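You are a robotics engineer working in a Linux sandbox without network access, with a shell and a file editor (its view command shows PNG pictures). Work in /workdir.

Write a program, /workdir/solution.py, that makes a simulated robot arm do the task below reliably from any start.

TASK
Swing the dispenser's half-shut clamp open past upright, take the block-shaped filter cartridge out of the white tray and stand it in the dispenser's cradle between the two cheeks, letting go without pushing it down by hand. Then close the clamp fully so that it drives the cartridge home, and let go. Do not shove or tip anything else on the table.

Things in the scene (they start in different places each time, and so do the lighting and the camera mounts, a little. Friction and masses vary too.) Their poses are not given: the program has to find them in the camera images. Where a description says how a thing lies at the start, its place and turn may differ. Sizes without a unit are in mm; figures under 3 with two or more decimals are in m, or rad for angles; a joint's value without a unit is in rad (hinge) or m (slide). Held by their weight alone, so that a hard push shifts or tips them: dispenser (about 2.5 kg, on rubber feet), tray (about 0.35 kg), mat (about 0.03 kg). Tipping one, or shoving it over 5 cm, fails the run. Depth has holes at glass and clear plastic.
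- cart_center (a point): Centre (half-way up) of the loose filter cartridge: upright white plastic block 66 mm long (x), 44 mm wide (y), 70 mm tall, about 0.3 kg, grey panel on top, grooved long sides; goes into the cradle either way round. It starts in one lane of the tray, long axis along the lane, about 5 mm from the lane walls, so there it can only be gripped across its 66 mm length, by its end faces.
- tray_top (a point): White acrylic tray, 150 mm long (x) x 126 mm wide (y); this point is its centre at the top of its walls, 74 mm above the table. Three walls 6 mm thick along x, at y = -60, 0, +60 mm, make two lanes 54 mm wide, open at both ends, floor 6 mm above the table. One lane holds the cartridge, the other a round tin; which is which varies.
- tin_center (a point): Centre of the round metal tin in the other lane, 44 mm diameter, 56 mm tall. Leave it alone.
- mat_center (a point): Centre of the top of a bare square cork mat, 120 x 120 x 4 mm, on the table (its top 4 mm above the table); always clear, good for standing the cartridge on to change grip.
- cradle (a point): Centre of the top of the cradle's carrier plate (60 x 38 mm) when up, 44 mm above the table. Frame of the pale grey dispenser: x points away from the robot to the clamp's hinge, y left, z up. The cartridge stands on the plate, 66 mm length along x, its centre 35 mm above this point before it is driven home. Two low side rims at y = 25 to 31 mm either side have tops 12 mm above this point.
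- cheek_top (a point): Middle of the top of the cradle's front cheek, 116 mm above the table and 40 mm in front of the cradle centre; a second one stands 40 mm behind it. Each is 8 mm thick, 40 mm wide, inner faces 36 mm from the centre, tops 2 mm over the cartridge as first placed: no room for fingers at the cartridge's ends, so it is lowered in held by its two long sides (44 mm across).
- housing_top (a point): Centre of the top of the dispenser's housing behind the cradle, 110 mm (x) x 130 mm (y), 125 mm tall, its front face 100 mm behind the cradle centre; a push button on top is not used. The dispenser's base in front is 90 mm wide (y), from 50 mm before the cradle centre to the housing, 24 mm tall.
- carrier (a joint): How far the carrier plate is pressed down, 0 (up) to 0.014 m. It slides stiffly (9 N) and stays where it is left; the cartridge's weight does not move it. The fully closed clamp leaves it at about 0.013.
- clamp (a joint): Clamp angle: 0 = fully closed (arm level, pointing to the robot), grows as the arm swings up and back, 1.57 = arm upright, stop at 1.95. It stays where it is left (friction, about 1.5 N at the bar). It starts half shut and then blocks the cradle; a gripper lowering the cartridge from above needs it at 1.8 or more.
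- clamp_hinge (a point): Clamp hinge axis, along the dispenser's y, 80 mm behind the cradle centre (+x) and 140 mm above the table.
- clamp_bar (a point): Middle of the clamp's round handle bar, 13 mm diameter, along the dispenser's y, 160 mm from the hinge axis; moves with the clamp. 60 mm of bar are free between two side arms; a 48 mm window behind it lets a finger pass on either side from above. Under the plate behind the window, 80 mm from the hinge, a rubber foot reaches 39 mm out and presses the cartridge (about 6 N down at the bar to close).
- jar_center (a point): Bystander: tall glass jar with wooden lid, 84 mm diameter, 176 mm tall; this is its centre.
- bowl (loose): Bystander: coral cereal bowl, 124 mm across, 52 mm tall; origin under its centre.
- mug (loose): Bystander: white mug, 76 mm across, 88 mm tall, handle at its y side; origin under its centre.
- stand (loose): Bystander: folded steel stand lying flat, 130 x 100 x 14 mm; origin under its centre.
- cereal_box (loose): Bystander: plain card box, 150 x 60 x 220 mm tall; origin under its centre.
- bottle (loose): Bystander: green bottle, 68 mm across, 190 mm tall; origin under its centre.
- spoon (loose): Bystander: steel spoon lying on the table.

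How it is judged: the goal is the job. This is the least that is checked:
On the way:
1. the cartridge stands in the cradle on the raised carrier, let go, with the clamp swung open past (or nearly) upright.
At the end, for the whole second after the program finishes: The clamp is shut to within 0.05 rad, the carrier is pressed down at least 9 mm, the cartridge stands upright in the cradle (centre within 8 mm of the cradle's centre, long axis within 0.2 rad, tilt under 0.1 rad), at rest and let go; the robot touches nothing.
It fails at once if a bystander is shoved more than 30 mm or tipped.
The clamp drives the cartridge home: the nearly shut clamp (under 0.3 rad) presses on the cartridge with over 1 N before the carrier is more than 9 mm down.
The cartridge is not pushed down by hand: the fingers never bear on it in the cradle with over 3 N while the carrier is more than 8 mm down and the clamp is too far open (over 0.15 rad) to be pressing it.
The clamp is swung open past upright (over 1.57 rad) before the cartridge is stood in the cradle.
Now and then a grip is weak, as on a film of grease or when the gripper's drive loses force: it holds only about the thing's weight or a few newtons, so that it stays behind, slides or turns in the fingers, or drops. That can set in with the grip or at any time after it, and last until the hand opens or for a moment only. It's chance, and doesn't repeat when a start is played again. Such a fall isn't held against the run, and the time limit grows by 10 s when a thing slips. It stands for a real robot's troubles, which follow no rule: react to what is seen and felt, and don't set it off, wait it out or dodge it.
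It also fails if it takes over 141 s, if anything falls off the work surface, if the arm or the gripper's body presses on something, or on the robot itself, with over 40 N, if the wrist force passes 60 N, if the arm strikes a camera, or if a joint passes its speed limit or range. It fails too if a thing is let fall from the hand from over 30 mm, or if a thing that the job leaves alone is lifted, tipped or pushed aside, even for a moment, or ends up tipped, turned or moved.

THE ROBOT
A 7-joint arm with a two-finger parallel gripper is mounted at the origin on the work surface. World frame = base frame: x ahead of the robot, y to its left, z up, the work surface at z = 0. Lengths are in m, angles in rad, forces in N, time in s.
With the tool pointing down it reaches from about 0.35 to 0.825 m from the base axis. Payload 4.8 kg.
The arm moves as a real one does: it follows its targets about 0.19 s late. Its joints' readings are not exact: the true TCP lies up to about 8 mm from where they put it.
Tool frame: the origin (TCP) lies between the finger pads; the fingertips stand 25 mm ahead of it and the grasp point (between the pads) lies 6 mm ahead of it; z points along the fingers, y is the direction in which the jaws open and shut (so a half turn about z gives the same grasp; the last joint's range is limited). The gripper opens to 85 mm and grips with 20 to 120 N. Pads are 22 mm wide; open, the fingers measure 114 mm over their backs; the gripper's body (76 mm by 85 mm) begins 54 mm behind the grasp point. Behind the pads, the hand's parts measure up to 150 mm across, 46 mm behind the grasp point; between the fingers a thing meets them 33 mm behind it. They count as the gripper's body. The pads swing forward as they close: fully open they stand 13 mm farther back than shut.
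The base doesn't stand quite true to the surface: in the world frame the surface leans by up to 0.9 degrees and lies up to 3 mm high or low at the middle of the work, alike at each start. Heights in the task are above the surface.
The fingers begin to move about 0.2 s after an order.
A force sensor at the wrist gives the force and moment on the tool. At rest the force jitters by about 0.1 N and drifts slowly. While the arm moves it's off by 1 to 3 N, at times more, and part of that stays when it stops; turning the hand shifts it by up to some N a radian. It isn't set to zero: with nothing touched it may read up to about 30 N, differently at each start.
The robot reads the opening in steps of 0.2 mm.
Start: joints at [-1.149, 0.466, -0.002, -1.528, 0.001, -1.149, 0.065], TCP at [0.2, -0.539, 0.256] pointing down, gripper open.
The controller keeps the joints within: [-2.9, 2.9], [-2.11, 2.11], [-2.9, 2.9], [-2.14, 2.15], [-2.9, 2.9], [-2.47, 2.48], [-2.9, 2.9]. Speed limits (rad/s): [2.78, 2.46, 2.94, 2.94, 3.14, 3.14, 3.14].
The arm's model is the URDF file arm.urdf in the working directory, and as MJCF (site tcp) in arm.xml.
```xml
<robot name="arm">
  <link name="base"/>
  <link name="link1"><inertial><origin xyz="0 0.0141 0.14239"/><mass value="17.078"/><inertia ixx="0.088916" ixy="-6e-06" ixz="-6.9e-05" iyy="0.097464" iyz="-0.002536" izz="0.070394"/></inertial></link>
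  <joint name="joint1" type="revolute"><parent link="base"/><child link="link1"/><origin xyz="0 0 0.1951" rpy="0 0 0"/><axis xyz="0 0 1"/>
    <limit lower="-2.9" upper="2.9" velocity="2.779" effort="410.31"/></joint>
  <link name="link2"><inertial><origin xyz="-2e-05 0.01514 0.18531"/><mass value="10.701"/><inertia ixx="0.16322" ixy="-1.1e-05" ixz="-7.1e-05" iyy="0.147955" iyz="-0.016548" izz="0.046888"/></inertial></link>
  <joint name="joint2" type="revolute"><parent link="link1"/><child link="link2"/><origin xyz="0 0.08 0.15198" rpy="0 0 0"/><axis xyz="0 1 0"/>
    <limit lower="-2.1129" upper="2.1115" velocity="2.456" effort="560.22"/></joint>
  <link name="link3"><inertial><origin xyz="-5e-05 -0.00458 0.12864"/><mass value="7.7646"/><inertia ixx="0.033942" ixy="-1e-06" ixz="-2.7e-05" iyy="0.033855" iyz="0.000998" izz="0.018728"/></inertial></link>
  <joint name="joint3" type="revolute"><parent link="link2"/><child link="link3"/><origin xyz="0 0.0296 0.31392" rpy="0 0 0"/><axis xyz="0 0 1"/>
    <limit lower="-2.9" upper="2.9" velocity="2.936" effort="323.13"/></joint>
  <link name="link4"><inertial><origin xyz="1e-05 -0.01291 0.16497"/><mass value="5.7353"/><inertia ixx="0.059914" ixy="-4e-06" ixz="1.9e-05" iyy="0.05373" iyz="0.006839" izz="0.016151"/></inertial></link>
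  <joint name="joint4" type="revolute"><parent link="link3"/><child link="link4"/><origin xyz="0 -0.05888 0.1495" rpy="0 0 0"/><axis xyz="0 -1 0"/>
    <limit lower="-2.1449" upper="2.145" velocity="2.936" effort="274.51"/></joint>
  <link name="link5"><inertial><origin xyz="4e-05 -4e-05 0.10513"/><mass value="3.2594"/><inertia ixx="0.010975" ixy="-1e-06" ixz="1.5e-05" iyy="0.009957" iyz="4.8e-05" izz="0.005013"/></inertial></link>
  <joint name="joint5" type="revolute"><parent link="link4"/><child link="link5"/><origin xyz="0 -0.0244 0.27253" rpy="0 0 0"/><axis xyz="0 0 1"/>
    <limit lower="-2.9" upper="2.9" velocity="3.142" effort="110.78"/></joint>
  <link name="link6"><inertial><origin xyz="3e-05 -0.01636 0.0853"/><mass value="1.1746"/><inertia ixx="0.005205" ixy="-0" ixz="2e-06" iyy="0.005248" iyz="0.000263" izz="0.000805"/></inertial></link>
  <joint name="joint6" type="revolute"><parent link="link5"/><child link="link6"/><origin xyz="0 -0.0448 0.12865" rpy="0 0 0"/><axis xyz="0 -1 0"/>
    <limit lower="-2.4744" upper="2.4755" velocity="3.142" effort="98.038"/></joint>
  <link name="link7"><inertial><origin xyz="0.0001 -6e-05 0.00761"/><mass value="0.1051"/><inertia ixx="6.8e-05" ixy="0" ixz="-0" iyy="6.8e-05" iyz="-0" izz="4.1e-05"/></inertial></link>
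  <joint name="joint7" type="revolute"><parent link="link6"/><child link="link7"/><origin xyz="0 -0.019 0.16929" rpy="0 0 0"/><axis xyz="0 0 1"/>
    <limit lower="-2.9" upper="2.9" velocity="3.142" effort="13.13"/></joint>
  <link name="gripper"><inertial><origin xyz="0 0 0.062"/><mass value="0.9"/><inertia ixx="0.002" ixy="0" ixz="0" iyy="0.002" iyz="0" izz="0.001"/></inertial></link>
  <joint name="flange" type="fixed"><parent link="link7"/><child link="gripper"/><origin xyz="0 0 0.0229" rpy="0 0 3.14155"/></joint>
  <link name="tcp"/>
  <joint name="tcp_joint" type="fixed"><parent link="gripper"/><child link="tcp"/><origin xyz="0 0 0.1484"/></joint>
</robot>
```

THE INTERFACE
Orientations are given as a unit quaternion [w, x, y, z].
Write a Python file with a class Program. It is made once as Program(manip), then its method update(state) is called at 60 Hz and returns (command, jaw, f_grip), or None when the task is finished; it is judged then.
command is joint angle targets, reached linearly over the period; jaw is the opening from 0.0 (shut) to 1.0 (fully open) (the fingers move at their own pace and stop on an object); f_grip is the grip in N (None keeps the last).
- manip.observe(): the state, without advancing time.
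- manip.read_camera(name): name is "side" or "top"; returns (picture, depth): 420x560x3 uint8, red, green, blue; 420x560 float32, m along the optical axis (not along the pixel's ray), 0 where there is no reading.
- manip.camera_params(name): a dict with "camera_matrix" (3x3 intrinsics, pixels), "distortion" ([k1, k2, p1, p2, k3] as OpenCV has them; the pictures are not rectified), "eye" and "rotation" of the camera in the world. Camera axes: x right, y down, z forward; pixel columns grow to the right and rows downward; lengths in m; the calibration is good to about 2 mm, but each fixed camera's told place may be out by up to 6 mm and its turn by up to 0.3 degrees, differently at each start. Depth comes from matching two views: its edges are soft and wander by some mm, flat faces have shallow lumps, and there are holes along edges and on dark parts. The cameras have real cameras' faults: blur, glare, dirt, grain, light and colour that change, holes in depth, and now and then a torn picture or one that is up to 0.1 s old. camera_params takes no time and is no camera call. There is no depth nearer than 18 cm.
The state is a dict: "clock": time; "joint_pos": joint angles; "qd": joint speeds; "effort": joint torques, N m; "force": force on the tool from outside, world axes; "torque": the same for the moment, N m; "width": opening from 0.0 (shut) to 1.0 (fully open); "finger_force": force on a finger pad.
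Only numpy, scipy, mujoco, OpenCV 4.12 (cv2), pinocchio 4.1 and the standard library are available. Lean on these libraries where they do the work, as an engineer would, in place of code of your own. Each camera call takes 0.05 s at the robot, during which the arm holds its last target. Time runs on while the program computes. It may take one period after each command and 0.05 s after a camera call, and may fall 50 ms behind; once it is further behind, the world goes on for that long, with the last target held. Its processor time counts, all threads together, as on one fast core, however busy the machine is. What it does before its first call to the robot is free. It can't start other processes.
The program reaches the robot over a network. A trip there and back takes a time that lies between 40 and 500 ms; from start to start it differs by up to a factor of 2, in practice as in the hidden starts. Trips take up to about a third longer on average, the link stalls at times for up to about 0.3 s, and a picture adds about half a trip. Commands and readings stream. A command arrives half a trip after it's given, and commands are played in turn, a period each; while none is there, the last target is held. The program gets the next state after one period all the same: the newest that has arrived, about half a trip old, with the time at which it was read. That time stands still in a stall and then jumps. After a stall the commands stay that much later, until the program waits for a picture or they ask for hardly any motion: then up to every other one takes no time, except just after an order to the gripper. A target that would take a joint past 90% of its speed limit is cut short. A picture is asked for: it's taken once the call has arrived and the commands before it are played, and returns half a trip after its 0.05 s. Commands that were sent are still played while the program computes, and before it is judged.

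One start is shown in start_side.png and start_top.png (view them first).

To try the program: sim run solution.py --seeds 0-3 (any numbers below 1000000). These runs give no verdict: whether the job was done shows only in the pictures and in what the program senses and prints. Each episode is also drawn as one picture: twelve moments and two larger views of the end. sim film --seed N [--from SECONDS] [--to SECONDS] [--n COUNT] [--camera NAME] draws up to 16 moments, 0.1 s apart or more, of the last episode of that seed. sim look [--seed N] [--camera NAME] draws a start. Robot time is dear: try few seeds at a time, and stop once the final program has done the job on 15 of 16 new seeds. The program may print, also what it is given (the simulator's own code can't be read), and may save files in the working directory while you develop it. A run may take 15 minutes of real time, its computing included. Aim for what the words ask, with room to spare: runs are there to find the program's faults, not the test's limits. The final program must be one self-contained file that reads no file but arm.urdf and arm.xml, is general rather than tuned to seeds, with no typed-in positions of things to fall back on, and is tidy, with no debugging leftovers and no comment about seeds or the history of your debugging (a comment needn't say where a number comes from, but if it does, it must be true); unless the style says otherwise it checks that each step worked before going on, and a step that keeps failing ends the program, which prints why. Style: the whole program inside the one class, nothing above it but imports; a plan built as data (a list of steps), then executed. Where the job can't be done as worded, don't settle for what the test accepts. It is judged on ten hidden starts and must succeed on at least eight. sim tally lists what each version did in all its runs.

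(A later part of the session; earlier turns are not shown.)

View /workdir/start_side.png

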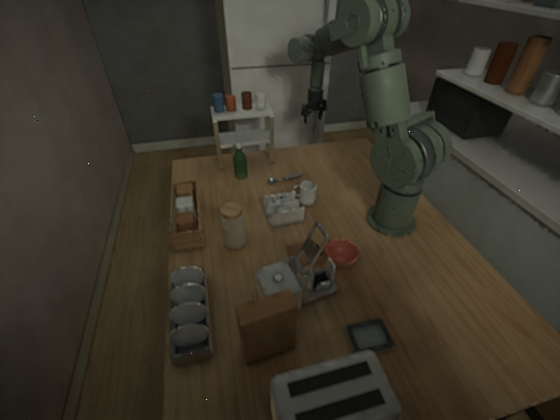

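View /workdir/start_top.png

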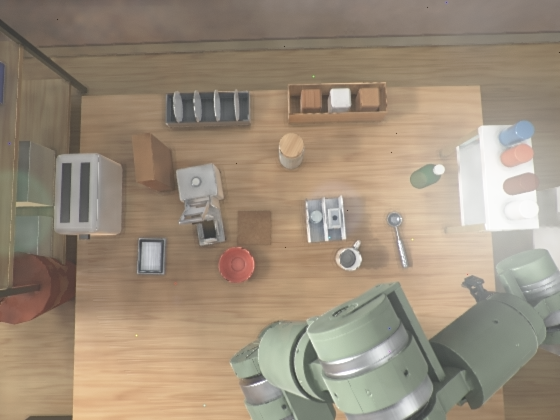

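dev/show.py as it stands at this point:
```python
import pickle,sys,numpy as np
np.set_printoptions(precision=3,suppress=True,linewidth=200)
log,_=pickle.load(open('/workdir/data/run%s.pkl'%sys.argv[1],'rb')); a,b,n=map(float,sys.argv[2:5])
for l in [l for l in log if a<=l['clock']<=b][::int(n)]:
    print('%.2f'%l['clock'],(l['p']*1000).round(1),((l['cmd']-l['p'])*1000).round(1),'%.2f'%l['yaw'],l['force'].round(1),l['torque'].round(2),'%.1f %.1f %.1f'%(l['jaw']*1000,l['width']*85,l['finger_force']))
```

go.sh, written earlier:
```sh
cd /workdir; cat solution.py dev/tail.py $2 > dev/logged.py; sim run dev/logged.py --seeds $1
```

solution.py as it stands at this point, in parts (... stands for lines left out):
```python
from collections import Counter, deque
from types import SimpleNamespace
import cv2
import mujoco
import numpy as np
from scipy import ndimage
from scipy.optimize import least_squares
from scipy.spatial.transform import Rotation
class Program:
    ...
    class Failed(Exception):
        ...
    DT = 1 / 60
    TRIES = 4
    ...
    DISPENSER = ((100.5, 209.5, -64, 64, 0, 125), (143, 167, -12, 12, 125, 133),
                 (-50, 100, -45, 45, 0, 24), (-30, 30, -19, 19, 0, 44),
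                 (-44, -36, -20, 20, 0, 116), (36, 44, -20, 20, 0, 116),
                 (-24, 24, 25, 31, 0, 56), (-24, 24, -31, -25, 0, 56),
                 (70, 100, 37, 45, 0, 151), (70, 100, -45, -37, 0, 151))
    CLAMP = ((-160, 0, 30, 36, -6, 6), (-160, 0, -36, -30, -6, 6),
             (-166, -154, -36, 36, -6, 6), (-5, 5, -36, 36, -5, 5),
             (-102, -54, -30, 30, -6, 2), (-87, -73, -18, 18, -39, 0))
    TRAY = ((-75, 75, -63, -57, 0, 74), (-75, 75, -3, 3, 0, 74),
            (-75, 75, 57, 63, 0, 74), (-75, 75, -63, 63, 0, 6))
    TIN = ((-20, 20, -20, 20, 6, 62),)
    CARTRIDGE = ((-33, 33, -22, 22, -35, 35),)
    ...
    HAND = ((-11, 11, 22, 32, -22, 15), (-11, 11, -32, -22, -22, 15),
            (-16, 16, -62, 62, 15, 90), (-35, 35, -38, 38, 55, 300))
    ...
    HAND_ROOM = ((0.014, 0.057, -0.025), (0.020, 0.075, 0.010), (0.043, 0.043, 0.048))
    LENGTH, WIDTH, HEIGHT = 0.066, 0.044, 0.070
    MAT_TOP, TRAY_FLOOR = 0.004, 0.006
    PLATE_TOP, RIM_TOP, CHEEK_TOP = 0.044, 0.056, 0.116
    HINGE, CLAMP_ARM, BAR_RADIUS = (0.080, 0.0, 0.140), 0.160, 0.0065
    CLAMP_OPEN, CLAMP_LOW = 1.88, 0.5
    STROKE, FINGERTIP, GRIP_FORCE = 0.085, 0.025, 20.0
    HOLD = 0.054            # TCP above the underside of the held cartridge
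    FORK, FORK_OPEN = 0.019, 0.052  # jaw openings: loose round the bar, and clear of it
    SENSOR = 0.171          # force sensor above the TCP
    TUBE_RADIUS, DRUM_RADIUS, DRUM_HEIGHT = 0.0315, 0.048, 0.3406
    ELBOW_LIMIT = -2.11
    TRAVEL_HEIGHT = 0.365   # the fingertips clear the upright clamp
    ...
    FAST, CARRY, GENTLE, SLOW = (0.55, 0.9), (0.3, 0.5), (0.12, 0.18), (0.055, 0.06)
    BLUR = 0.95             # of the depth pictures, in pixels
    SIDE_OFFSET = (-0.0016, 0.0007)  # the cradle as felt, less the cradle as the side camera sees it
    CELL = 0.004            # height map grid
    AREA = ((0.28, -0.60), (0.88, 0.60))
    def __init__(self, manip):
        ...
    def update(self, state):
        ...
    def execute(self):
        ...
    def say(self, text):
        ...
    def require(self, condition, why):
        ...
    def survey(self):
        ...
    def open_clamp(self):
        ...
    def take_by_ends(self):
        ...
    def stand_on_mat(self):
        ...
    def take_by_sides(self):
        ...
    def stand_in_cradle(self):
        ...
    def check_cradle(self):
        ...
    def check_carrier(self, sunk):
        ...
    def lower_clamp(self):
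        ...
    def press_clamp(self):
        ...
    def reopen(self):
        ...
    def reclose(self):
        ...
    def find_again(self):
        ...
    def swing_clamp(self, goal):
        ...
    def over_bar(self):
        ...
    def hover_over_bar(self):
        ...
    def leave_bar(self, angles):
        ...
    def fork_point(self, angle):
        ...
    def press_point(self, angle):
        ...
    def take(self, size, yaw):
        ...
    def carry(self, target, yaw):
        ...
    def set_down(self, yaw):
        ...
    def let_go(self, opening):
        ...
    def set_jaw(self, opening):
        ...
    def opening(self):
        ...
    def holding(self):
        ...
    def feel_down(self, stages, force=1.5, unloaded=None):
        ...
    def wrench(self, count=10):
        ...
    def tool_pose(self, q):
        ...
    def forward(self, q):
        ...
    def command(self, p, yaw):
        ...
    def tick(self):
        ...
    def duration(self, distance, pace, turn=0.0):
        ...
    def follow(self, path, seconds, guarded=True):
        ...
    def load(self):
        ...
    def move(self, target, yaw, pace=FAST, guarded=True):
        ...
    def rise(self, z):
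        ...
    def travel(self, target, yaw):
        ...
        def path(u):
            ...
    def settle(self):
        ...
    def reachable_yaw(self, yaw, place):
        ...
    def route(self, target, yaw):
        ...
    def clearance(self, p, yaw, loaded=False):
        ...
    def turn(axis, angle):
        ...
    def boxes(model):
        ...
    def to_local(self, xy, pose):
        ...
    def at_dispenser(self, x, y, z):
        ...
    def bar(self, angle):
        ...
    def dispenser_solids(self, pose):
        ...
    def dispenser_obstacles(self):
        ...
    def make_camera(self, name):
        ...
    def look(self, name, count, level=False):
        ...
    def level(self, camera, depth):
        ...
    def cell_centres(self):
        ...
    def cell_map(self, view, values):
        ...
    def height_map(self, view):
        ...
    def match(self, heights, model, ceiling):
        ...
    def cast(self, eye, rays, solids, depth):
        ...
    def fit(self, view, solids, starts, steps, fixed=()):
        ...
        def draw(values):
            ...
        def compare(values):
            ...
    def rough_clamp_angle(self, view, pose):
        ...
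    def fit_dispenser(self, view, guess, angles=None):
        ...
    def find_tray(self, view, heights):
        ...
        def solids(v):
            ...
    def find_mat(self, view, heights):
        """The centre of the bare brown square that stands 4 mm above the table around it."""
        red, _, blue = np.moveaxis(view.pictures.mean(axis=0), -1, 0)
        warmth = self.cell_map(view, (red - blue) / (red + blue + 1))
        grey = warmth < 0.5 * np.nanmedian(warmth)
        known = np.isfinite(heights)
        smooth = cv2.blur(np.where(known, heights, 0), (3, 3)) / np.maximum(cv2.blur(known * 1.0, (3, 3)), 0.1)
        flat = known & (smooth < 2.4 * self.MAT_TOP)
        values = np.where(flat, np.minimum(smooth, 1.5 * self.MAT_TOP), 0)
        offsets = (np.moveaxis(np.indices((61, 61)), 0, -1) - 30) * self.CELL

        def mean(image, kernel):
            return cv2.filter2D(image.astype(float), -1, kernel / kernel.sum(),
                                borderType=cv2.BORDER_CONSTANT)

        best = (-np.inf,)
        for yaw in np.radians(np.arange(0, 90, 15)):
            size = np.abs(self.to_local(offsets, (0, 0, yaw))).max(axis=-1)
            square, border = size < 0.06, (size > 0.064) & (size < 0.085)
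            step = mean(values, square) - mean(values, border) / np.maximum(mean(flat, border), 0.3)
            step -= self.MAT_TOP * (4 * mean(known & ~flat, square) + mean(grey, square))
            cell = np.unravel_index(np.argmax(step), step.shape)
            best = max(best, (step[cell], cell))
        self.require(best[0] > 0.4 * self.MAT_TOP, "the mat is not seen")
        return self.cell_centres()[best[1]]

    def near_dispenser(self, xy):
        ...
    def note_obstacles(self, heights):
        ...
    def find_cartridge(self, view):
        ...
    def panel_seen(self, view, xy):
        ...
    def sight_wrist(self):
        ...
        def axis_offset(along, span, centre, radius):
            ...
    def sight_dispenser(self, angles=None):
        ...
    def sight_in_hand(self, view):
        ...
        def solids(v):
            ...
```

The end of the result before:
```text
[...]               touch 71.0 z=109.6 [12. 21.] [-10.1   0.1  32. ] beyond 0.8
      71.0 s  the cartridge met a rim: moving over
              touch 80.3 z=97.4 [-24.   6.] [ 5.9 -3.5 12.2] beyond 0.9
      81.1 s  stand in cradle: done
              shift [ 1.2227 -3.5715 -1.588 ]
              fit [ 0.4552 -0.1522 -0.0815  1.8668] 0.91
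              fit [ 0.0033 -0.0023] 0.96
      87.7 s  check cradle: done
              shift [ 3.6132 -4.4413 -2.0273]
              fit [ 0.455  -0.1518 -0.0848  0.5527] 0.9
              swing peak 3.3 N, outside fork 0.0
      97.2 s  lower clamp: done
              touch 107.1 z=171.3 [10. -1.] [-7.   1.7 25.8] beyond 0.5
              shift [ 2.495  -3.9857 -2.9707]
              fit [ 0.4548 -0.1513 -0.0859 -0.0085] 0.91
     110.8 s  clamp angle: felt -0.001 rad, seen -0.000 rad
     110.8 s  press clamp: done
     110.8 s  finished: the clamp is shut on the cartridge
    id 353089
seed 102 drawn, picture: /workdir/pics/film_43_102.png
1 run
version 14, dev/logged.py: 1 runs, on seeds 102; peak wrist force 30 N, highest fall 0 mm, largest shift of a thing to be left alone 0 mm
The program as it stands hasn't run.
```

```bash
cd /workdir && python - <<'E'
s=open('solution.py').read()
a="""        smooth = cv2.blur(np.where(known, heights, 0), (3, 3)) / np.maximum(cv2.blur(known * 1.0, (3, 3)), 0.1)
"""
b="""        cover = np.maximum(cv2.blur(known * 1.0, (3, 3)), 0.1)
        smooth = cv2.blur(np.where(known, heights, 0), (3, 3)) / cover
"""
assert a in s; open('solution.py','w').write(s.replace(a,b))
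E
sim run solution.py --seeds 200-203; sim tally | tail -1
```

```text
seed 200: ran (18.31 s, 0.97 s of it while the program computed)
  peaks (forces smoothed over 0.04 s; joint_speed as a share of its limit): {'wrist_N': 1.02, 'joint_speed': 0.45}
  printed:
       0.0 s  survey: done
       8.2 s  open clamp: the wrist is not seen
      10.9 s  open clamp: the wrist is not seen
      13.9 s  open clamp: the wrist is not seen
      16.8 s  open clamp: the wrist is not seen
      16.8 s  giving up: 'open clamp' failed 4 times
seed 201: ran (104.64 s, 1.05 s of it while the program computed)
  peaks (forces smoothed over 0.04 s; joint_speed as a share of its limit): {'wrist_N': 37.56, 'joint_speed': 0.57}
  printed:
       0.0 s  survey: done
      19.3 s  open clamp: done
      28.9 s  take by the ends: done
      46.2 s  stand on mat: done
      51.5 s  take by the sides: done
      71.4 s  stand in cradle: done
      78.4 s  check cradle: done
      88.5 s  lower clamp: done
     102.9 s  clamp angle: felt -0.006 rad, seen -0.005 rad
     102.9 s  press clamp: done
     102.9 s  finished: the clamp is shut on the cartridge
seed 202: ran (92.25 s, 0.87 s of it while the program computed)
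  peaks (forces smoothed over 0.04 s; joint_speed as a share of its limit): {'wrist_N': 22.94, 'joint_speed': 0.57}
  printed:
       0.0 s  survey: done
      16.3 s  open clamp: done
      24.2 s  take by the ends: done
      40.3 s  stand on mat: done
      45.3 s  take by the sides: done
      62.4 s  stand in cradle: done
      68.9 s  check cradle: done
      78.0 s  lower clamp: done
      90.7 s  clamp angle: felt 0.002 rad, seen -0.002 rad
      90.7 s  press clamp: done
      90.7 s  finished: the clamp is shut on the cartridge
seed 203: ran (109.23 s, 0.85 s of it while the program computed)
  peaks (forces smoothed over 0.04 s; joint_speed as a share of its limit): {'wrist_N': 56.51, 'joint_speed': 0.57}
  printed:
       0.0 s  survey: done
      17.5 s  open clamp: done
      27.5 s  take by the ends: done
      44.0 s  stand on mat: done
      49.3 s  take by the sides: done
      76.9 s  stand in cradle: done
      83.5 s  check cradle: done
      93.4 s  lower clamp: done
     107.5 s  clamp angle: felt -0.005 rad, seen -0.021 rad
     107.5 s  press clamp: done
     107.5 s  finished: the clamp is shut on the cartridge
seed 200 drawn, picture: /workdir/pics/film_47_200.png
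seed 201 drawn, picture: /workdir/pics/film_47_201.png
seed 202 drawn, picture: /workdir/pics/film_47_202.png
seed 203 drawn, picture: /workdir/pics/film_47_203.png
4 run
version 15, solution.py as it stands: 4 runs, on seeds 200-203; peak wrist force 56 N, highest fall 0 mm, largest shift of a thing to be left alone 0 mm
```

View /workdir/pics/film_47_200.png

View /workdir/pics/film_47_203.png

```bash
cd /workdir && sim film --seed 203 --from 52 --to 78 --n 16; bash dev/go.sh 203
```

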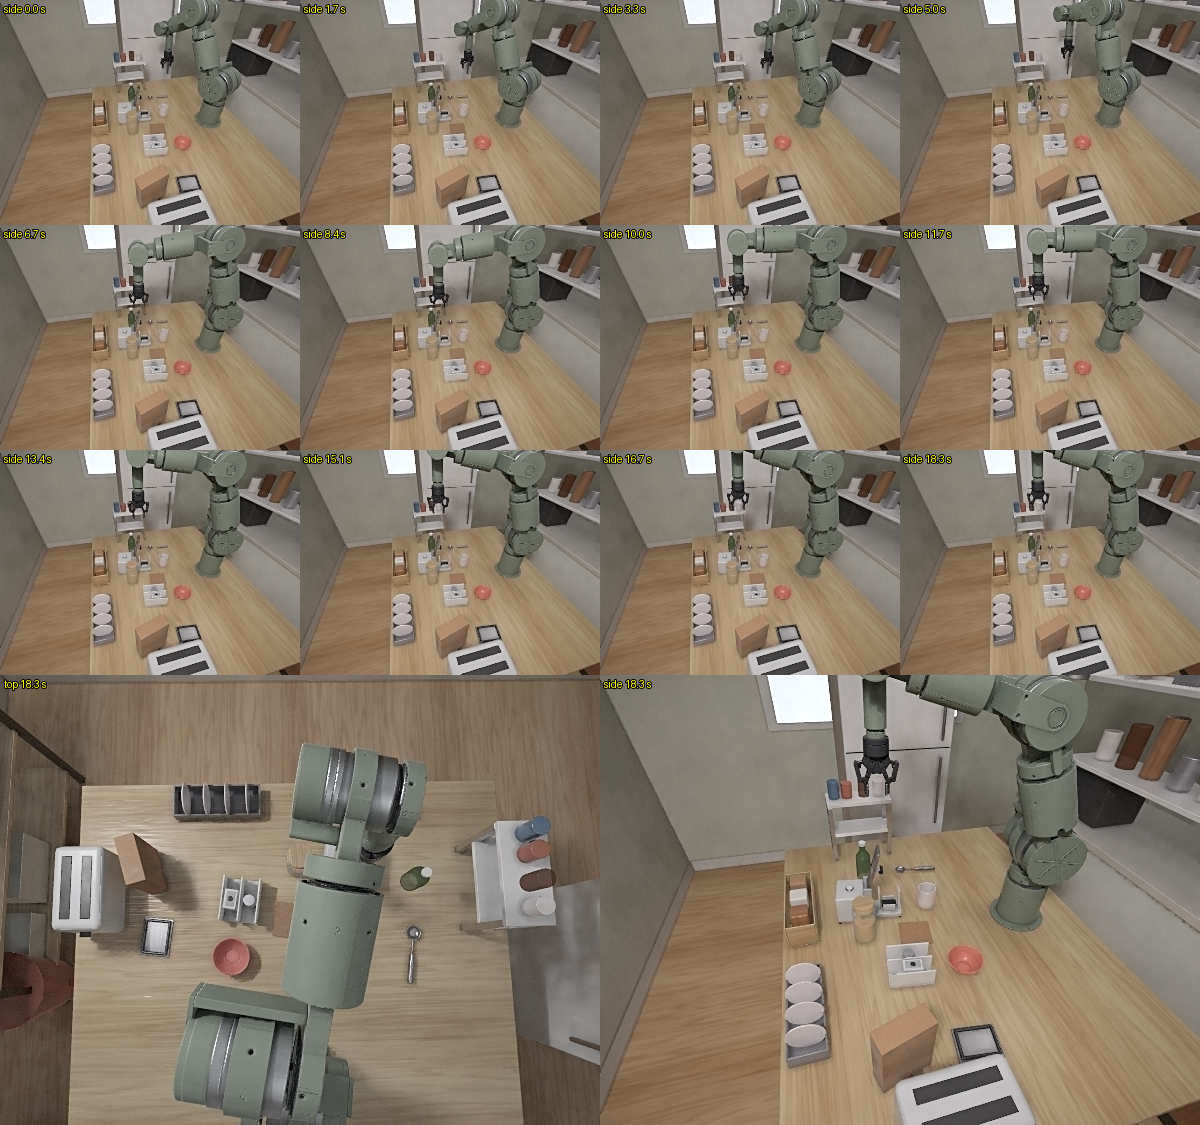

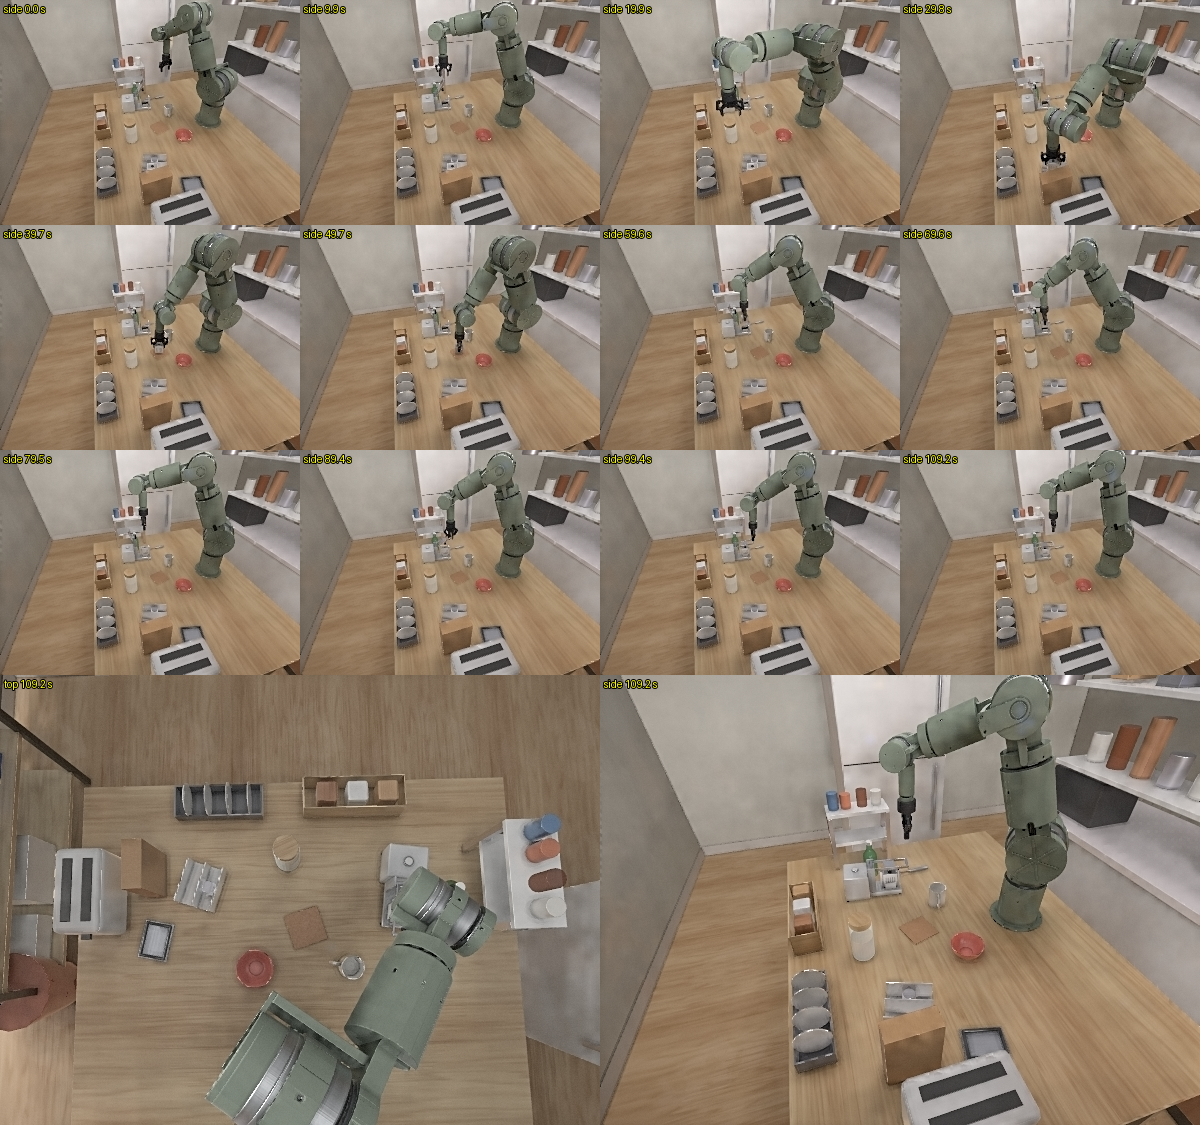

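```text
picture: /workdir/pics/part_4_203.png
seed 203: ran (102.17 s, 1.07 s of it while the program computed)
  peaks (forces smoothed over 0.04 s; joint_speed as a share of its limit): {'wrist_N': 56.39, 'joint_speed': 0.57}
  printed:
              fit [ 0.4695 -0.3274 -0.1256  1.0697] 0.95
              fit [ 0.4649 -0.3338 -0.1358  1.0502] 0.93
              fit [ 0.5697  0.3234 -0.3166  0.0105  0.0304 -0.0012] 0.91
       0.0 s  survey: done
              shift [-4.0493  3.6388 -0.9116]
              shift [-4.7622  3.4297 -2.8466]
              fit [ 0.4649 -0.3337 -0.1373  1.8998] 0.96
              swing peak 4.1 N, outside fork 0.0
      17.6 s  open clamp: done
              shift [-5.571   5.1578  0.8651]
      27.7 s  take by the ends: done
              touch 43.5 z=61.2 [-8.  4.] [-7.2  0.1 59.3] beyond 0.4
      44.3 s  stand on mat: done
      49.6 s  take by the sides: done
              shift [-4.1031  4.2846 -1.241 ]
              fit [ 0.4647 -0.3333 -0.1416  1.8916] 0.96
              fit [ 0.0008  0.0015 -0.002   0.0066] 0.76
              fit [ 0.0008  0.0013 -0.0021] 0.75
              touch 69.0 z=96.0 [10. 13.] [-2.9  1.6  9.1] beyond 0.5
      69.9 s  stand in cradle: done
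              shift [-5.639   3.969  -1.6265]
              fit [ 0.4642 -0.3334 -0.1404  1.8973] 0.93
              fit [-0.0008 -0.0038] 0.9
      76.6 s  check cradle: done
              shift [-2.9487  3.7362 -2.5033]
              fit [ 0.4645 -0.3345 -0.1301  0.5306] 0.92
              swing peak 2.9 N, outside fork 0.0
      86.4 s  lower clamp: done
              touch 96.8 z=170.9 [ 4. -6.] [-4.1  4.9 24.5] beyond 0.4
              shift [-5.4514  3.1887 -2.8983]
              fit [ 0.4651 -0.3338 -0.1341 -0.0247] 0.92
     100.5 s  clamp angle: felt -0.004 rad, seen -0.015 rad
     100.5 s  press clamp: done
     100.5 s  finished: the clamp is shut on the cartridge
    id 382142
seed 203 drawn, picture: /workdir/pics/film_48_203.png
1 run
```

```bash
cd /workdir && python dev/show.py 382142 40.5 44.5 4
```

```bash
cd /workdir && cat > dev/wr.py <<'E'

B2=Program
class Program(B2):
    TRIES=2
    def look(s,name,count,level=False):
        v=B2.look(s,name,count,level); s.views.append((name,v,s.state['joint_pos'],s.tilt,s.shift)); pickle.dump(s.views,open('/workdir/data/wr.pkl','wb')); return v
E
bash dev/go.sh 200 dev/wr.py
python - <<'E'
import pickle,numpy as np,cv2
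V=pickle.load(open('/workdir/data/wr.pkl','rb'))
rows=[]
for n,v,q,t,s in V[2:4]:
    d=np.nan_to_num(v.depth); im=cv2.applyColorMap(np.clip((d-0.7)/1.0*255,0,255).astype(np.uint8),cv2.COLORMAP_TURBO); im[d==0]=0
    rows.append(np.hstack([v.pictures[0][:220,100:420,::-1],v.pictures[1][:220,100:420,::-1],im[:220,100:420]]))
cv2.imwrite('/workdir/dev/pics/wr.png',cv2.resize(np.vstack(rows),None,fx=1.6,fy=1.6,interpolation=cv2.INTER_NEAREST))
E
```

```text
40.50 [421.9 -26.   70.9] [ 0.1  0.  -2.3] -1.89 [-7.3 13.8  1.5] [-0.45 -0.29  0.19] 0.0 65.5 23.2
40.57 [421.9 -26.   70.6] [ 0.1  0.  -2.3] -1.89 [-7.2 13.7  1.5] [-0.48 -0.31  0.19] 0.0 65.5 23.2
40.63 [422.  -26.   70.4] [-0.   0.  -2.4] -1.89 [-7.1 13.8  1.5] [-0.48 -0.3   0.21] 0.0 65.5 23.2
40.70 [422.1 -26.   70.1] [-0.1  0.  -2.4] -1.89 [-7.  13.7  1.5] [-0.46 -0.31  0.19] 0.0 65.5 23.2
40.77 [422.2 -26.   69.9] [-0.2  0.  -2.4] -1.89 [-7.  13.6  1.5] [-0.48 -0.3   0.18] 0.0 65.5 23.2
40.83 [422.2 -26.   69.6] [-0.2  0.  -2.4] -1.89 [-7.3 13.7  1.3] [-0.45 -0.32  0.19] 0.0 65.5 23.2
40.90 [422.3 -26.   69.4] [-0.3  0.  -2.5] -1.89 [-7.3 13.6  1.6] [-0.47 -0.34  0.18] 0.0 65.5 23.2
40.97 [422.4 -26.   69.1] [-0.4  0.  -2.5] -1.89 [-7.2 14.   1.4] [-0.48 -0.3   0.2 ] 0.0 65.5 23.2
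41.03 [422.4 -26.   68.9] [-0.4  0.  -2.5] -1.89 [-7.3 13.9  1.5] [-0.48 -0.32  0.2 ] 0.0 65.5 23.2
41.10 [422.5 -26.   68.7] [-0.5  0.  -2.5] -1.89 [-7.3 14.1  1.3] [-0.47 -0.3   0.2 ] 0.0 65.5 23.2
41.17 [422.2 -26.   68.3] [-0.2  0.  -2.4] -1.89 [-7.2 14.   1.4] [-0.49 -0.32  0.19] 0.0 65.5 23.2
41.23 [421.7 -26.1  67.9] [ 0.3  0.1 -2.3] -1.89 [-7.4 14.   1.1] [-0.49 -0.32  0.21] 0.0 65.5 23.2
41.30 [421.4 -26.1  67.5] [ 0.6  0.1 -2.2] -1.89 [-7.4 13.9  1.2] [-0.47 -0.3   0.18] 0.0 65.5 23.2
41.37 [421.5 -26.1  67.3] [ 0.5  0.1 -2.2] -1.89 [-7.4 13.9  1.3] [-0.48 -0.31  0.2 ] 0.0 65.5 23.2
41.43 [421.6 -26.1  67. ] [ 0.4  0.1 -2.2] -1.89 [-7.3 13.7  1.3] [-0.48 -0.32  0.19] 0.0 65.5 23.2
41.50 [421.7 -26.1  66.8] [ 0.3  0.1 -2.3] -1.89 [-7.3 13.7  1.5] [-0.48 -0.31  0.19] 0.0 65.5 23.2
41.57 [421.7 -26.1  66.6] [ 0.3  0.1 -2.3] -1.89 [-7.3 13.6  1.6] [-0.48 -0.31  0.18] 0.0 65.5 23.2
41.63 [421.8 -26.1  66.3] [ 0.2  0.1 -2.3] -1.89 [-7.3 13.8  1.4] [-0.48 -0.3   0.19] 0.0 65.5 23.2
41.70 [421.9 -26.1  66.1] [ 0.1  0.1 -2.3] -1.89 [-7.3 13.7  1.4] [-0.47 -0.34  0.19] 0.0 65.5 23.2
41.77 [421.9 -26.1  65.8] [ 0.1  0.1 -2.3] -1.89 [-7.2 13.6  1.5] [-0.48 -0.31  0.2 ] 0.0 65.5 23.2
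41.83 [422.  -26.1  65.6] [ 0.   0.1 -2.4] -1.89 [-7.3 13.6  1.5] [-0.47 -0.31  0.19] 0.0 65.5 23.2
41.91 [422.1 -26.1  65.3] [-0.1  0.1 -2.4] -1.89 [-7.3 13.6  1.3] [-0.47 -0.32  0.19] 0.0 65.5 23.2
41.97 [422.1 -26.1  65.1] [-0.1  0.1 -2.4] -1.89 [-7.3 13.9  1.2] [-0.44 -0.32  0.19] 0.0 65.5 23.2
42.03 [422.3 -26.3  64.9] [-0.3  0.3 -2.5] -1.89 [-7.2 13.6  1.3] [-0.49 -0.34  0.18] 0.0 65.5 23.2
42.10 [422.3 -26.3  64.6] [-0.3  0.3 -2.5] -1.89 [-7.6 13.7  1.3] [-0.47 -0.32  0.18] 0.0 65.5 23.2
42.17 [422.4 -26.3  64.4] [-0.4  0.3 -2.5] -1.89 [-7.4 13.6  1.4] [-0.47 -0.31  0.19] 0.0 65.5 23.2
42.23 [422.4 -26.3  64.1] [-0.4  0.3 -2.5] -1.89 [-7.2 13.7  1.5] [-0.47 -0.32  0.18] 0.0 65.5 23.2
42.30 [422.5 -26.3  63.9] [-0.5  0.3 -2.5] -1.89 [-7.1 13.9  1.4] [-0.47 -0.3   0.2 ] 0.0 65.5 23.2
42.38 [422.6 -26.3  63.6] [-0.6  0.3 -2.5] -1.89 [-7.  13.8  1.4] [-0.47 -0.3   0.18] 0.0 65.5 23.2
42.43 [422.4 -26.3  63.3] [-0.4  0.3 -2.5] -1.89 [-7.  13.9  1.2] [-0.49 -0.31  0.2 ] 0.0 65.5 23.2
42.50 [421.8 -26.3  62.9] [ 0.2  0.3 -2.3] -1.89 [-7.1 13.9  1.4] [-0.47 -0.28  0.18] 0.0 65.5 23.2
42.57 [421.5 -26.3  62.5] [ 0.5  0.3 -2.3] -1.89 [-7.1 13.8  1.3] [-0.47 -0.28  0.19] 0.0 65.5 23.2
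42.63 [421.6 -26.4  62.3] [ 0.4  0.4 -2.3] -1.89 [-7.2 14.   1.2] [-0.48 -0.3   0.2 ] 0.0 65.5 23.2
42.70 [421.7 -26.4  62. ] [ 0.3  0.4 -2.2] -1.89 [-7.2 13.9  1.2] [-0.48 -0.3   0.18] 0.0 65.5 23.2
42.77 [421.7 -26.4  61.7] [ 0.3  0.4 -2. ] -1.89 [-7.  13.8  1.2] [-0.47 -0.3   0.18] 0.0 65.5 23.2
42.83 [421.8 -26.4  61.5] [ 0.2  0.4 -2. ] -1.89 [-7.1 13.9  1.2] [-0.47 -0.3   0.19] 0.0 65.5 23.2
42.90 [421.8 -26.4  61.3] [ 0.2  0.4 -1.8] -1.89 [-7.3 14.   1.3] [-0.47 -0.29  0.19] 0.0 65.5 23.2
42.97 [421.8 -26.4  61.1] [0.2 0.4 2.1] -1.89 [-8.2 12.4 18.7] [-0.53  0.21  0.21] 0.0 65.5 25.0
43.03 [421.8 -26.4  61. ] [0.2 0.4 2.1] -1.89 [-9.6 11.8 33.1] [-0.46  0.71  0.22] 0.0 65.5 26.5
43.10 [421.9 -26.4  61. ] [0.1 0.4 2.2] -1.89 [-11.1  13.3  34.1] [-0.14  1.09  0.22] 0.0 65.5 26.8
43.17 [421.8 -26.5  61. ] [0.2 0.5 2.1] -1.89 [-12.7  17.1  33.2] [0.65 1.49 0.19] 0.0 65.5 26.7
43.23 [421.9 -26.5  61. ] [0.1 0.5 1.9] -1.89 [-14.1  16.6  41.3] [0.53 1.86 0.2 ] 0.0 65.5 27.5
43.31 [421.9 -26.6  60.9] [0.1 0.6 1.6] -1.89 [-15.6  15.1  56.1] [0.21 2.05 0.2 ] 0.0 65.5 29.3
43.37 [421.9 -26.6  60.8] [0.1 0.6 1.2] -1.89 [-14.2  14.3  59.2] [0.04 1.68 0.19] 0.0 65.5 29.6
43.43 [421.9 -26.6  60.8] [0.1 0.6 0.8] -1.89 [-14.2  14.6  60.5] [0.1  1.68 0.19] 0.0 65.5 29.9
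43.50 [421.9 -26.6  60.8] [0.1 0.6 0.8] -1.89 [-14.4  14.6  60.5] [0.07 1.69 0.2 ] 0.0 65.5 29.9
43.58 [421.9 -26.6  60.8] [0.1 0.6 0.8] -1.89 [-14.2  14.5  60.5] [0.07 1.71 0.21] 85.0 65.5 29.9
43.63 [421.9 -26.6  60.8] [0.1 0.6 0.8] -1.89 [-14.3  14.6  60.6] [0.08 1.69 0.2 ] 85.0 65.5 29.9
43.71 [421.9 -26.6  60.8] [0.1 0.6 0.8] -1.89 [-14.3  14.7  60.5] [0.08 1.69 0.21] 85.0 65.5 29.9
43.77 [421.9 -26.6  60.8] [0.1 0.6 0.8] -1.89 [-14.3  14.6  60.5] [0.1  1.7  0.17] 85.0 65.5 29.9
43.83 [421.9 -26.6  60.8] [0.1 0.6 0.8] -1.89 [-14.3  14.7  60.5] [0.09 1.7  0.18] 85.0 65.5 29.9
43.90 [421.9 -26.6  60.8] [0.1 0.6 0.9] -1.89 [-14.3  14.6  60.5] [0.07 1.68 0.18] 85.0 65.5 29.9
43.97 [421.9 -26.6  60.8] [0.1 0.6 0.9] -1.89 [-14.3  14.7  60.4] [0.08 1.69 0.21] 85.0 65.5 29.9
44.03 [421.9 -26.6  60.8] [0.1 0.6 0.8] -1.89 [-14.3  14.6  60.5] [0.07 1.69 0.2 ] 85.0 65.5 29.9
44.10 [421.9 -26.6  60.8] [0.1 0.6 0.8] -1.89 [-14.3  14.5  60.4] [0.07 1.7  0.19] 85.0 65.5 29.9
44.17 [421.9 -26.6  60.7] [0.1 0.6 0.9] -1.89 [-6.6 13.3  5.4] [-0.51 -0.35  0.21] 85.0 70.1 0.0
44.23 [421.8 -26.5  60.7] [0.2 0.5 1. ] -1.89 [-7.4 13.9  4.3] [-0.44 -0.31  0.19] 85.0 79.0 0.0
44.30 [421.8 -26.5  60.7] [0.2 0.5 1.1] -1.89 [-7.2 13.7  4.6] [-0.49 -0.33  0.18] 85.0 84.8 0.0
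44.37 [421.8 -26.5  60.7] [0.2 0.5 2.4] -1.89 [-7.1 13.6  4.5] [-0.48 -0.31  0.2 ] 85.0 85.0 0.0
44.43 [421.8 -26.5  60.7] [0.2 0.5 5.6] -1.89 [-7.1 13.6  4.5] [-0.47 -0.31  0.19] 85.0 85.0 0.0
```

```text
seed 200: ran (12.71 s, 0.76 s of it while the program computed)
  peaks (forces smoothed over 0.04 s; joint_speed as a share of its limit): {'wrist_N': 1.0, 'joint_speed': 0.45}
  printed:
              fit [ 0.5123 -0.1516 -0.1586  1.3115] 0.96
              fit [ 0.5149 -0.1389 -0.1557  1.3112] 0.92
              fit [ 0.5163  0.1898 -0.1322 -0.0027  0.0303  0.002 ] 0.92
       0.0 s  survey: done
       8.4 s  open clamp: the wrist is not seen
      11.2 s  open clamp: the wrist is not seen
      11.2 s  giving up: 'open clamp' failed 2 times
    id 370875
seed 200 drawn, picture: /workdir/pics/film_49_200.png
1 run
```

View /workdir/dev/pics/wr.png

```bash
cd /workdir && cat arm.xml; cat dev/off.py; cat dev/dyn.py | head -40
```

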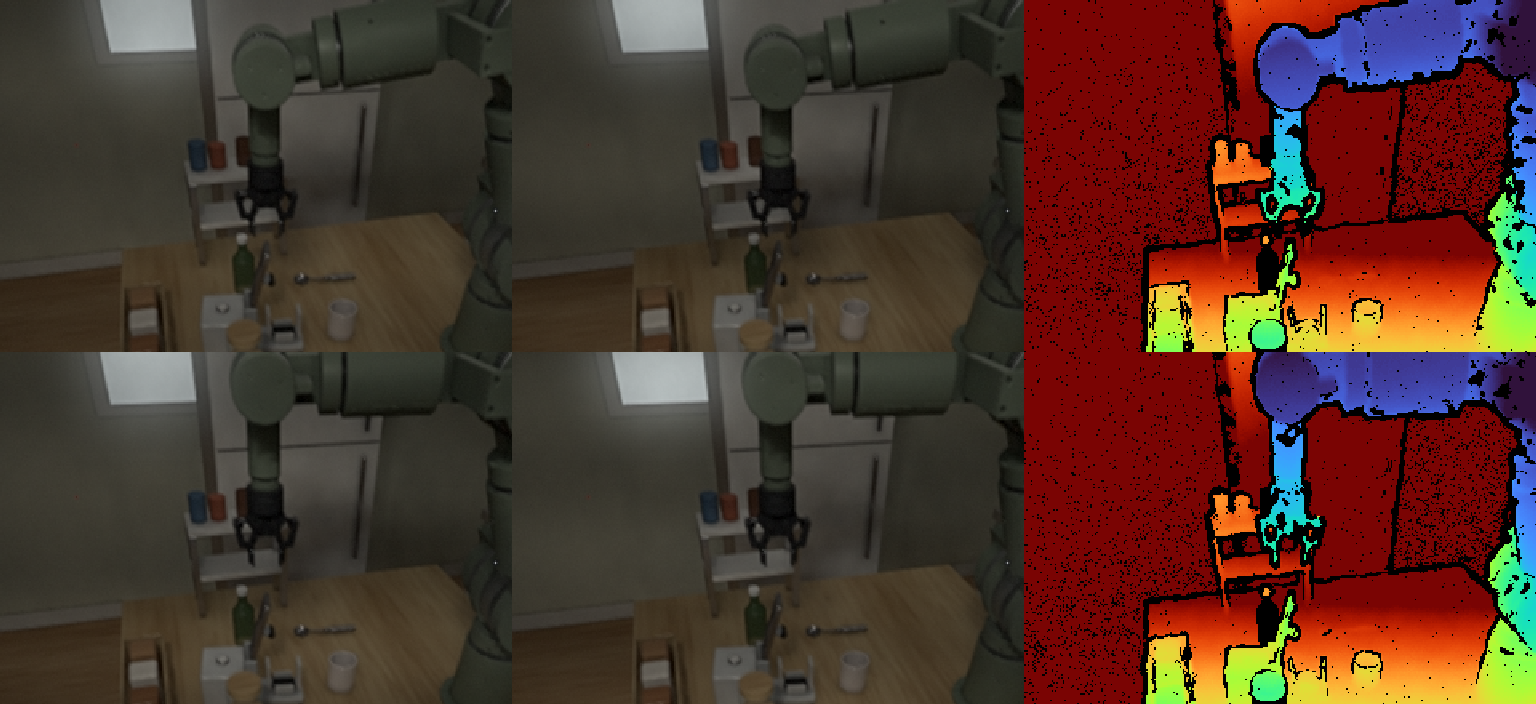

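```text
<mujoco model="arm">
  <compiler angle="radian" eulerseq="XYZ"/>
  <worldbody>
    <body name="link1" pos="0 0 0.1951" euler="0 0 0">
      <joint name="joint1" axis="0 0 1" range="-2.9 2.9" armature="19.9"/>
      <inertial pos="0 0.0141 0.14239" mass="17.078" fullinertia="0.088916 0.097464 0.070394 -6e-06 -6.9e-05 -0.002536"/>
      <body name="link2" pos="0 0.08 0.15198" euler="0 0 0">
        <joint name="joint2" axis="0 1 0" range="-2.1129 2.1115" armature="61"/>
        <inertial pos="-2e-05 0.01514 0.18531" mass="10.701" fullinertia="0.16322 0.147955 0.046888 -1.1e-05 -7.1e-05 -0.016548"/>
        <body name="link3" pos="0 0.0296 0.31392" euler="0 0 0">
          <joint name="joint3" axis="0 0 1" range="-2.9 2.9" armature="11.5"/>
          <inertial pos="-5e-05 -0.00458 0.12864" mass="7.7646" fullinertia="0.033942 0.033855 0.018728 -1e-06 -2.7e-05 0.000998"/>
          <body name="link4" pos="0 -0.05888 0.1495" euler="0 0 0">
            <joint name="joint4" axis="0 -1 0" range="-2.1449 2.145" armature="11.1"/>
            <inertial pos="1e-05 -0.01291 0.16497" mass="5.7353" fullinertia="0.059914 0.05373 0.016151 -4e-06 1.9e-05 0.006839"/>
            <body name="link5" pos="0 -0.0244 0.27253" euler="0 0 0">
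              <joint name="joint5" axis="0 0 1" range="-2.9 2.9" armature="1.57"/>
              <inertial pos="4e-05 -4e-05 0.10513" mass="3.2594" fullinertia="0.010975 0.009957 0.005013 -1e-06 1.5e-05 4.8e-05"/>
              <body name="link6" pos="0 -0.0448 0.12865" euler="0 0 0">
                <joint name="joint6" axis="0 -1 0" range="-2.4744 2.4755" armature="0.68"/>
                <inertial pos="3e-05 -0.01636 0.0853" mass="1.1746" fullinertia="0.005205 0.005248 0.000805 -0 2e-06 0.000263"/>
                <body name="link7" pos="0 -0.019 0.16929" euler="0 0 0">
                  <joint name="joint7" axis="0 0 1" range="-2.9 2.9" armature="0.0923"/>
                  <inertial pos="0.0001 -6e-05 0.00761" mass="0.1051" fullinertia="6.8e-05 6.8e-05 4.1e-05 0 -0 -0"/>
                  <body name="gripper" pos="0 0 0.0229" euler="0 0 3.14155">
                    <inertial pos="0 0 0.062" mass="0.9" diaginertia="0.002 0.002 0.001"/>
                    <site name="tcp" pos="0 0 0.1484"/>
                  </body>
                </body>
              </body>
            </body>
          </body>
        </body>
      </body>
    </body>
  </worldbody>
</mujoco>import sys,os,time; sys.path.insert(0,'/workdir'); sys.path.insert(0,'/workdir/dev'); os.chdir('/workdir')
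from lib import *
from solution import Program
np.set_printoptions(precision=4,suppress=True,linewidth=160)
class M:
    def __init__(s,d): s.d=d; s.n=0
    def camera_params(s,c): return s.d[c+'_p']
    def read_camera(s,c): s.n+=1; return s.d[c][s.n%len(s.d[c])]
def mk(d):
    p=Program(M(d)); p.state=d['st']; p.q=d['st']['joint_pos']; list(p.survey()); return p
if __name__=='__main__':
  ims=[]
  for i in range(8):
    d=load(i); f0=Program.fit
    sup=[]
    def fit(s,*a,**k): r=f0(s,*a,**k); sup.append(round(r.support,2)); os.environ.get('V') and print('  fit',a[2][0],r); return r
    Program.fit=fit
    t=time.process_time(); p=mk(d); t=time.process_time()-t; Program.fit=f0
    print(i,'%.2f'%t,p.dispenser,p.side_bias[2:],p.tray,p.cartridge.xy,p.mat,np.array(sup),len(p.obstacles))
    cam=p.cameras['top']; im=cv2.resize(med(d['top'])[0][...,::-1],None,fx=3,fy=3,interpolation=cv2.INTER_CUBIC)
    def px(w):
        r=(w-cam.eye); r/=np.linalg.norm(r); R=cam.rays/np.linalg.norm(cam.rays,axis=2)[...,None]
        v,u=np.unravel_index(np.argmax(R@r),(420,560)); return int(u*3+1),int(v*3+1)
    for w in(np.r_[p.mat,.004],np.r_[p.cartridge.xy,.076],p.at_dispenser(0,0,.044),p.bar(p.dispenser[3])): cv2.circle(im,px(w),3,(0,0,255),-1)
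    ims.append(im[400:860,480:1280])
    p.dispenser[3]=1.88; p.p=np.r_[p.cartridge.xy,.06]; p.yaw=p.cartridge.yaw+np.pi/2
    t=time.process_time(); print('   ',[np.r_[a,b].round(3).tolist() for a,b in p.route(np.r_[p.mat,.093],p.yaw)])
    p.p=np.r_[p.mat,.058]; p.yaw=0.
    print('   ',[np.r_[a,b].round(3).tolist() for a,b in p.route(p.at_dispenser(-.005,0,.21),p.dispenser[2])],time.process_time()-t,[round(p.clearance(p.p,y),3) for y in np.arange(0,3.1,.4)])
  cv2.imwrite('pics/a.png',np.vstack([np.hstack(ims[k:k+2]) for k in(0,2,4,6)]))
import pickle,sys,numpy as np,cv2
from scipy import signal,optimize
np.set_printoptions(precision=3,suppress=True,linewidth=200)
log,_=pickle.load(open('/workdir/data/run354593.pkl','rb'))
t=np.array([l['clock'] for l in log]); Q=np.array([l['q'] for l in log]); M=np.array([l['joint_pos'] for l in log])
im=np.full((1500,1500,3),255,np.uint8)
for r,(a,b) in enumerate(((28.6,34.5),(39.3,43.6),(17.5,21))):
  m=(t>a)&(t<b); q=Q[m]; y=M[m]; n=np.arange(m.sum())/60
  for j,col in zip((0,1,3,5,6),((0,0,0),(0,0,255),(0,160,0),(255,0,0),(200,0,200))):
    def sim(x):
        u=np.interp(n-x[0],n,q[:,j]-q[0,j]); return signal.lsim(([x[3]*x[1],x[1]**2],[1,2*x[2]*x[1],x[1]**2]),u,n)[1]+q[0,j]
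    f=optimize.least_squares(lambda x:(sim(x)-y[:,j])*1000,[.45,12,.7,.5],bounds=([0,2,.1,-1],[1,80,4,6]))
    g=optimize.minimize_scalar(lambda d:np.sum((np.interp(n-d,n,q[:,j])-y[:,j])**2),bounds=(0,1),method='bounded')
    print(a,j+1,f.x,'rms mrad %.2f'%np.sqrt(np.mean(f.fun**2)),'pure delay %.3f rms %.2f'%(g.x,1000*np.sqrt(g.fun/len(n))),'range %.3f'%np.ptp(q[:,j]))
    if j==0: d0=g.x
    if j==1 and r==1: d0=g.x
    if j<6:
      e=y[:,j]-np.interp(n-g.x,n,q[:,j]); v=np.gradient(np.interp(n-g.x,n,q[:,j]))*60
      cv2.polylines(im,[np.c_[n*250,250+500*r-e*12000].astype(np.int32)],False,col,2); cv2.polylines(im,[np.c_[n*250,250+500*r-v*400].astype(np.int32)],False,col,1)
cv2.imwrite('pics/a.png',im)
```

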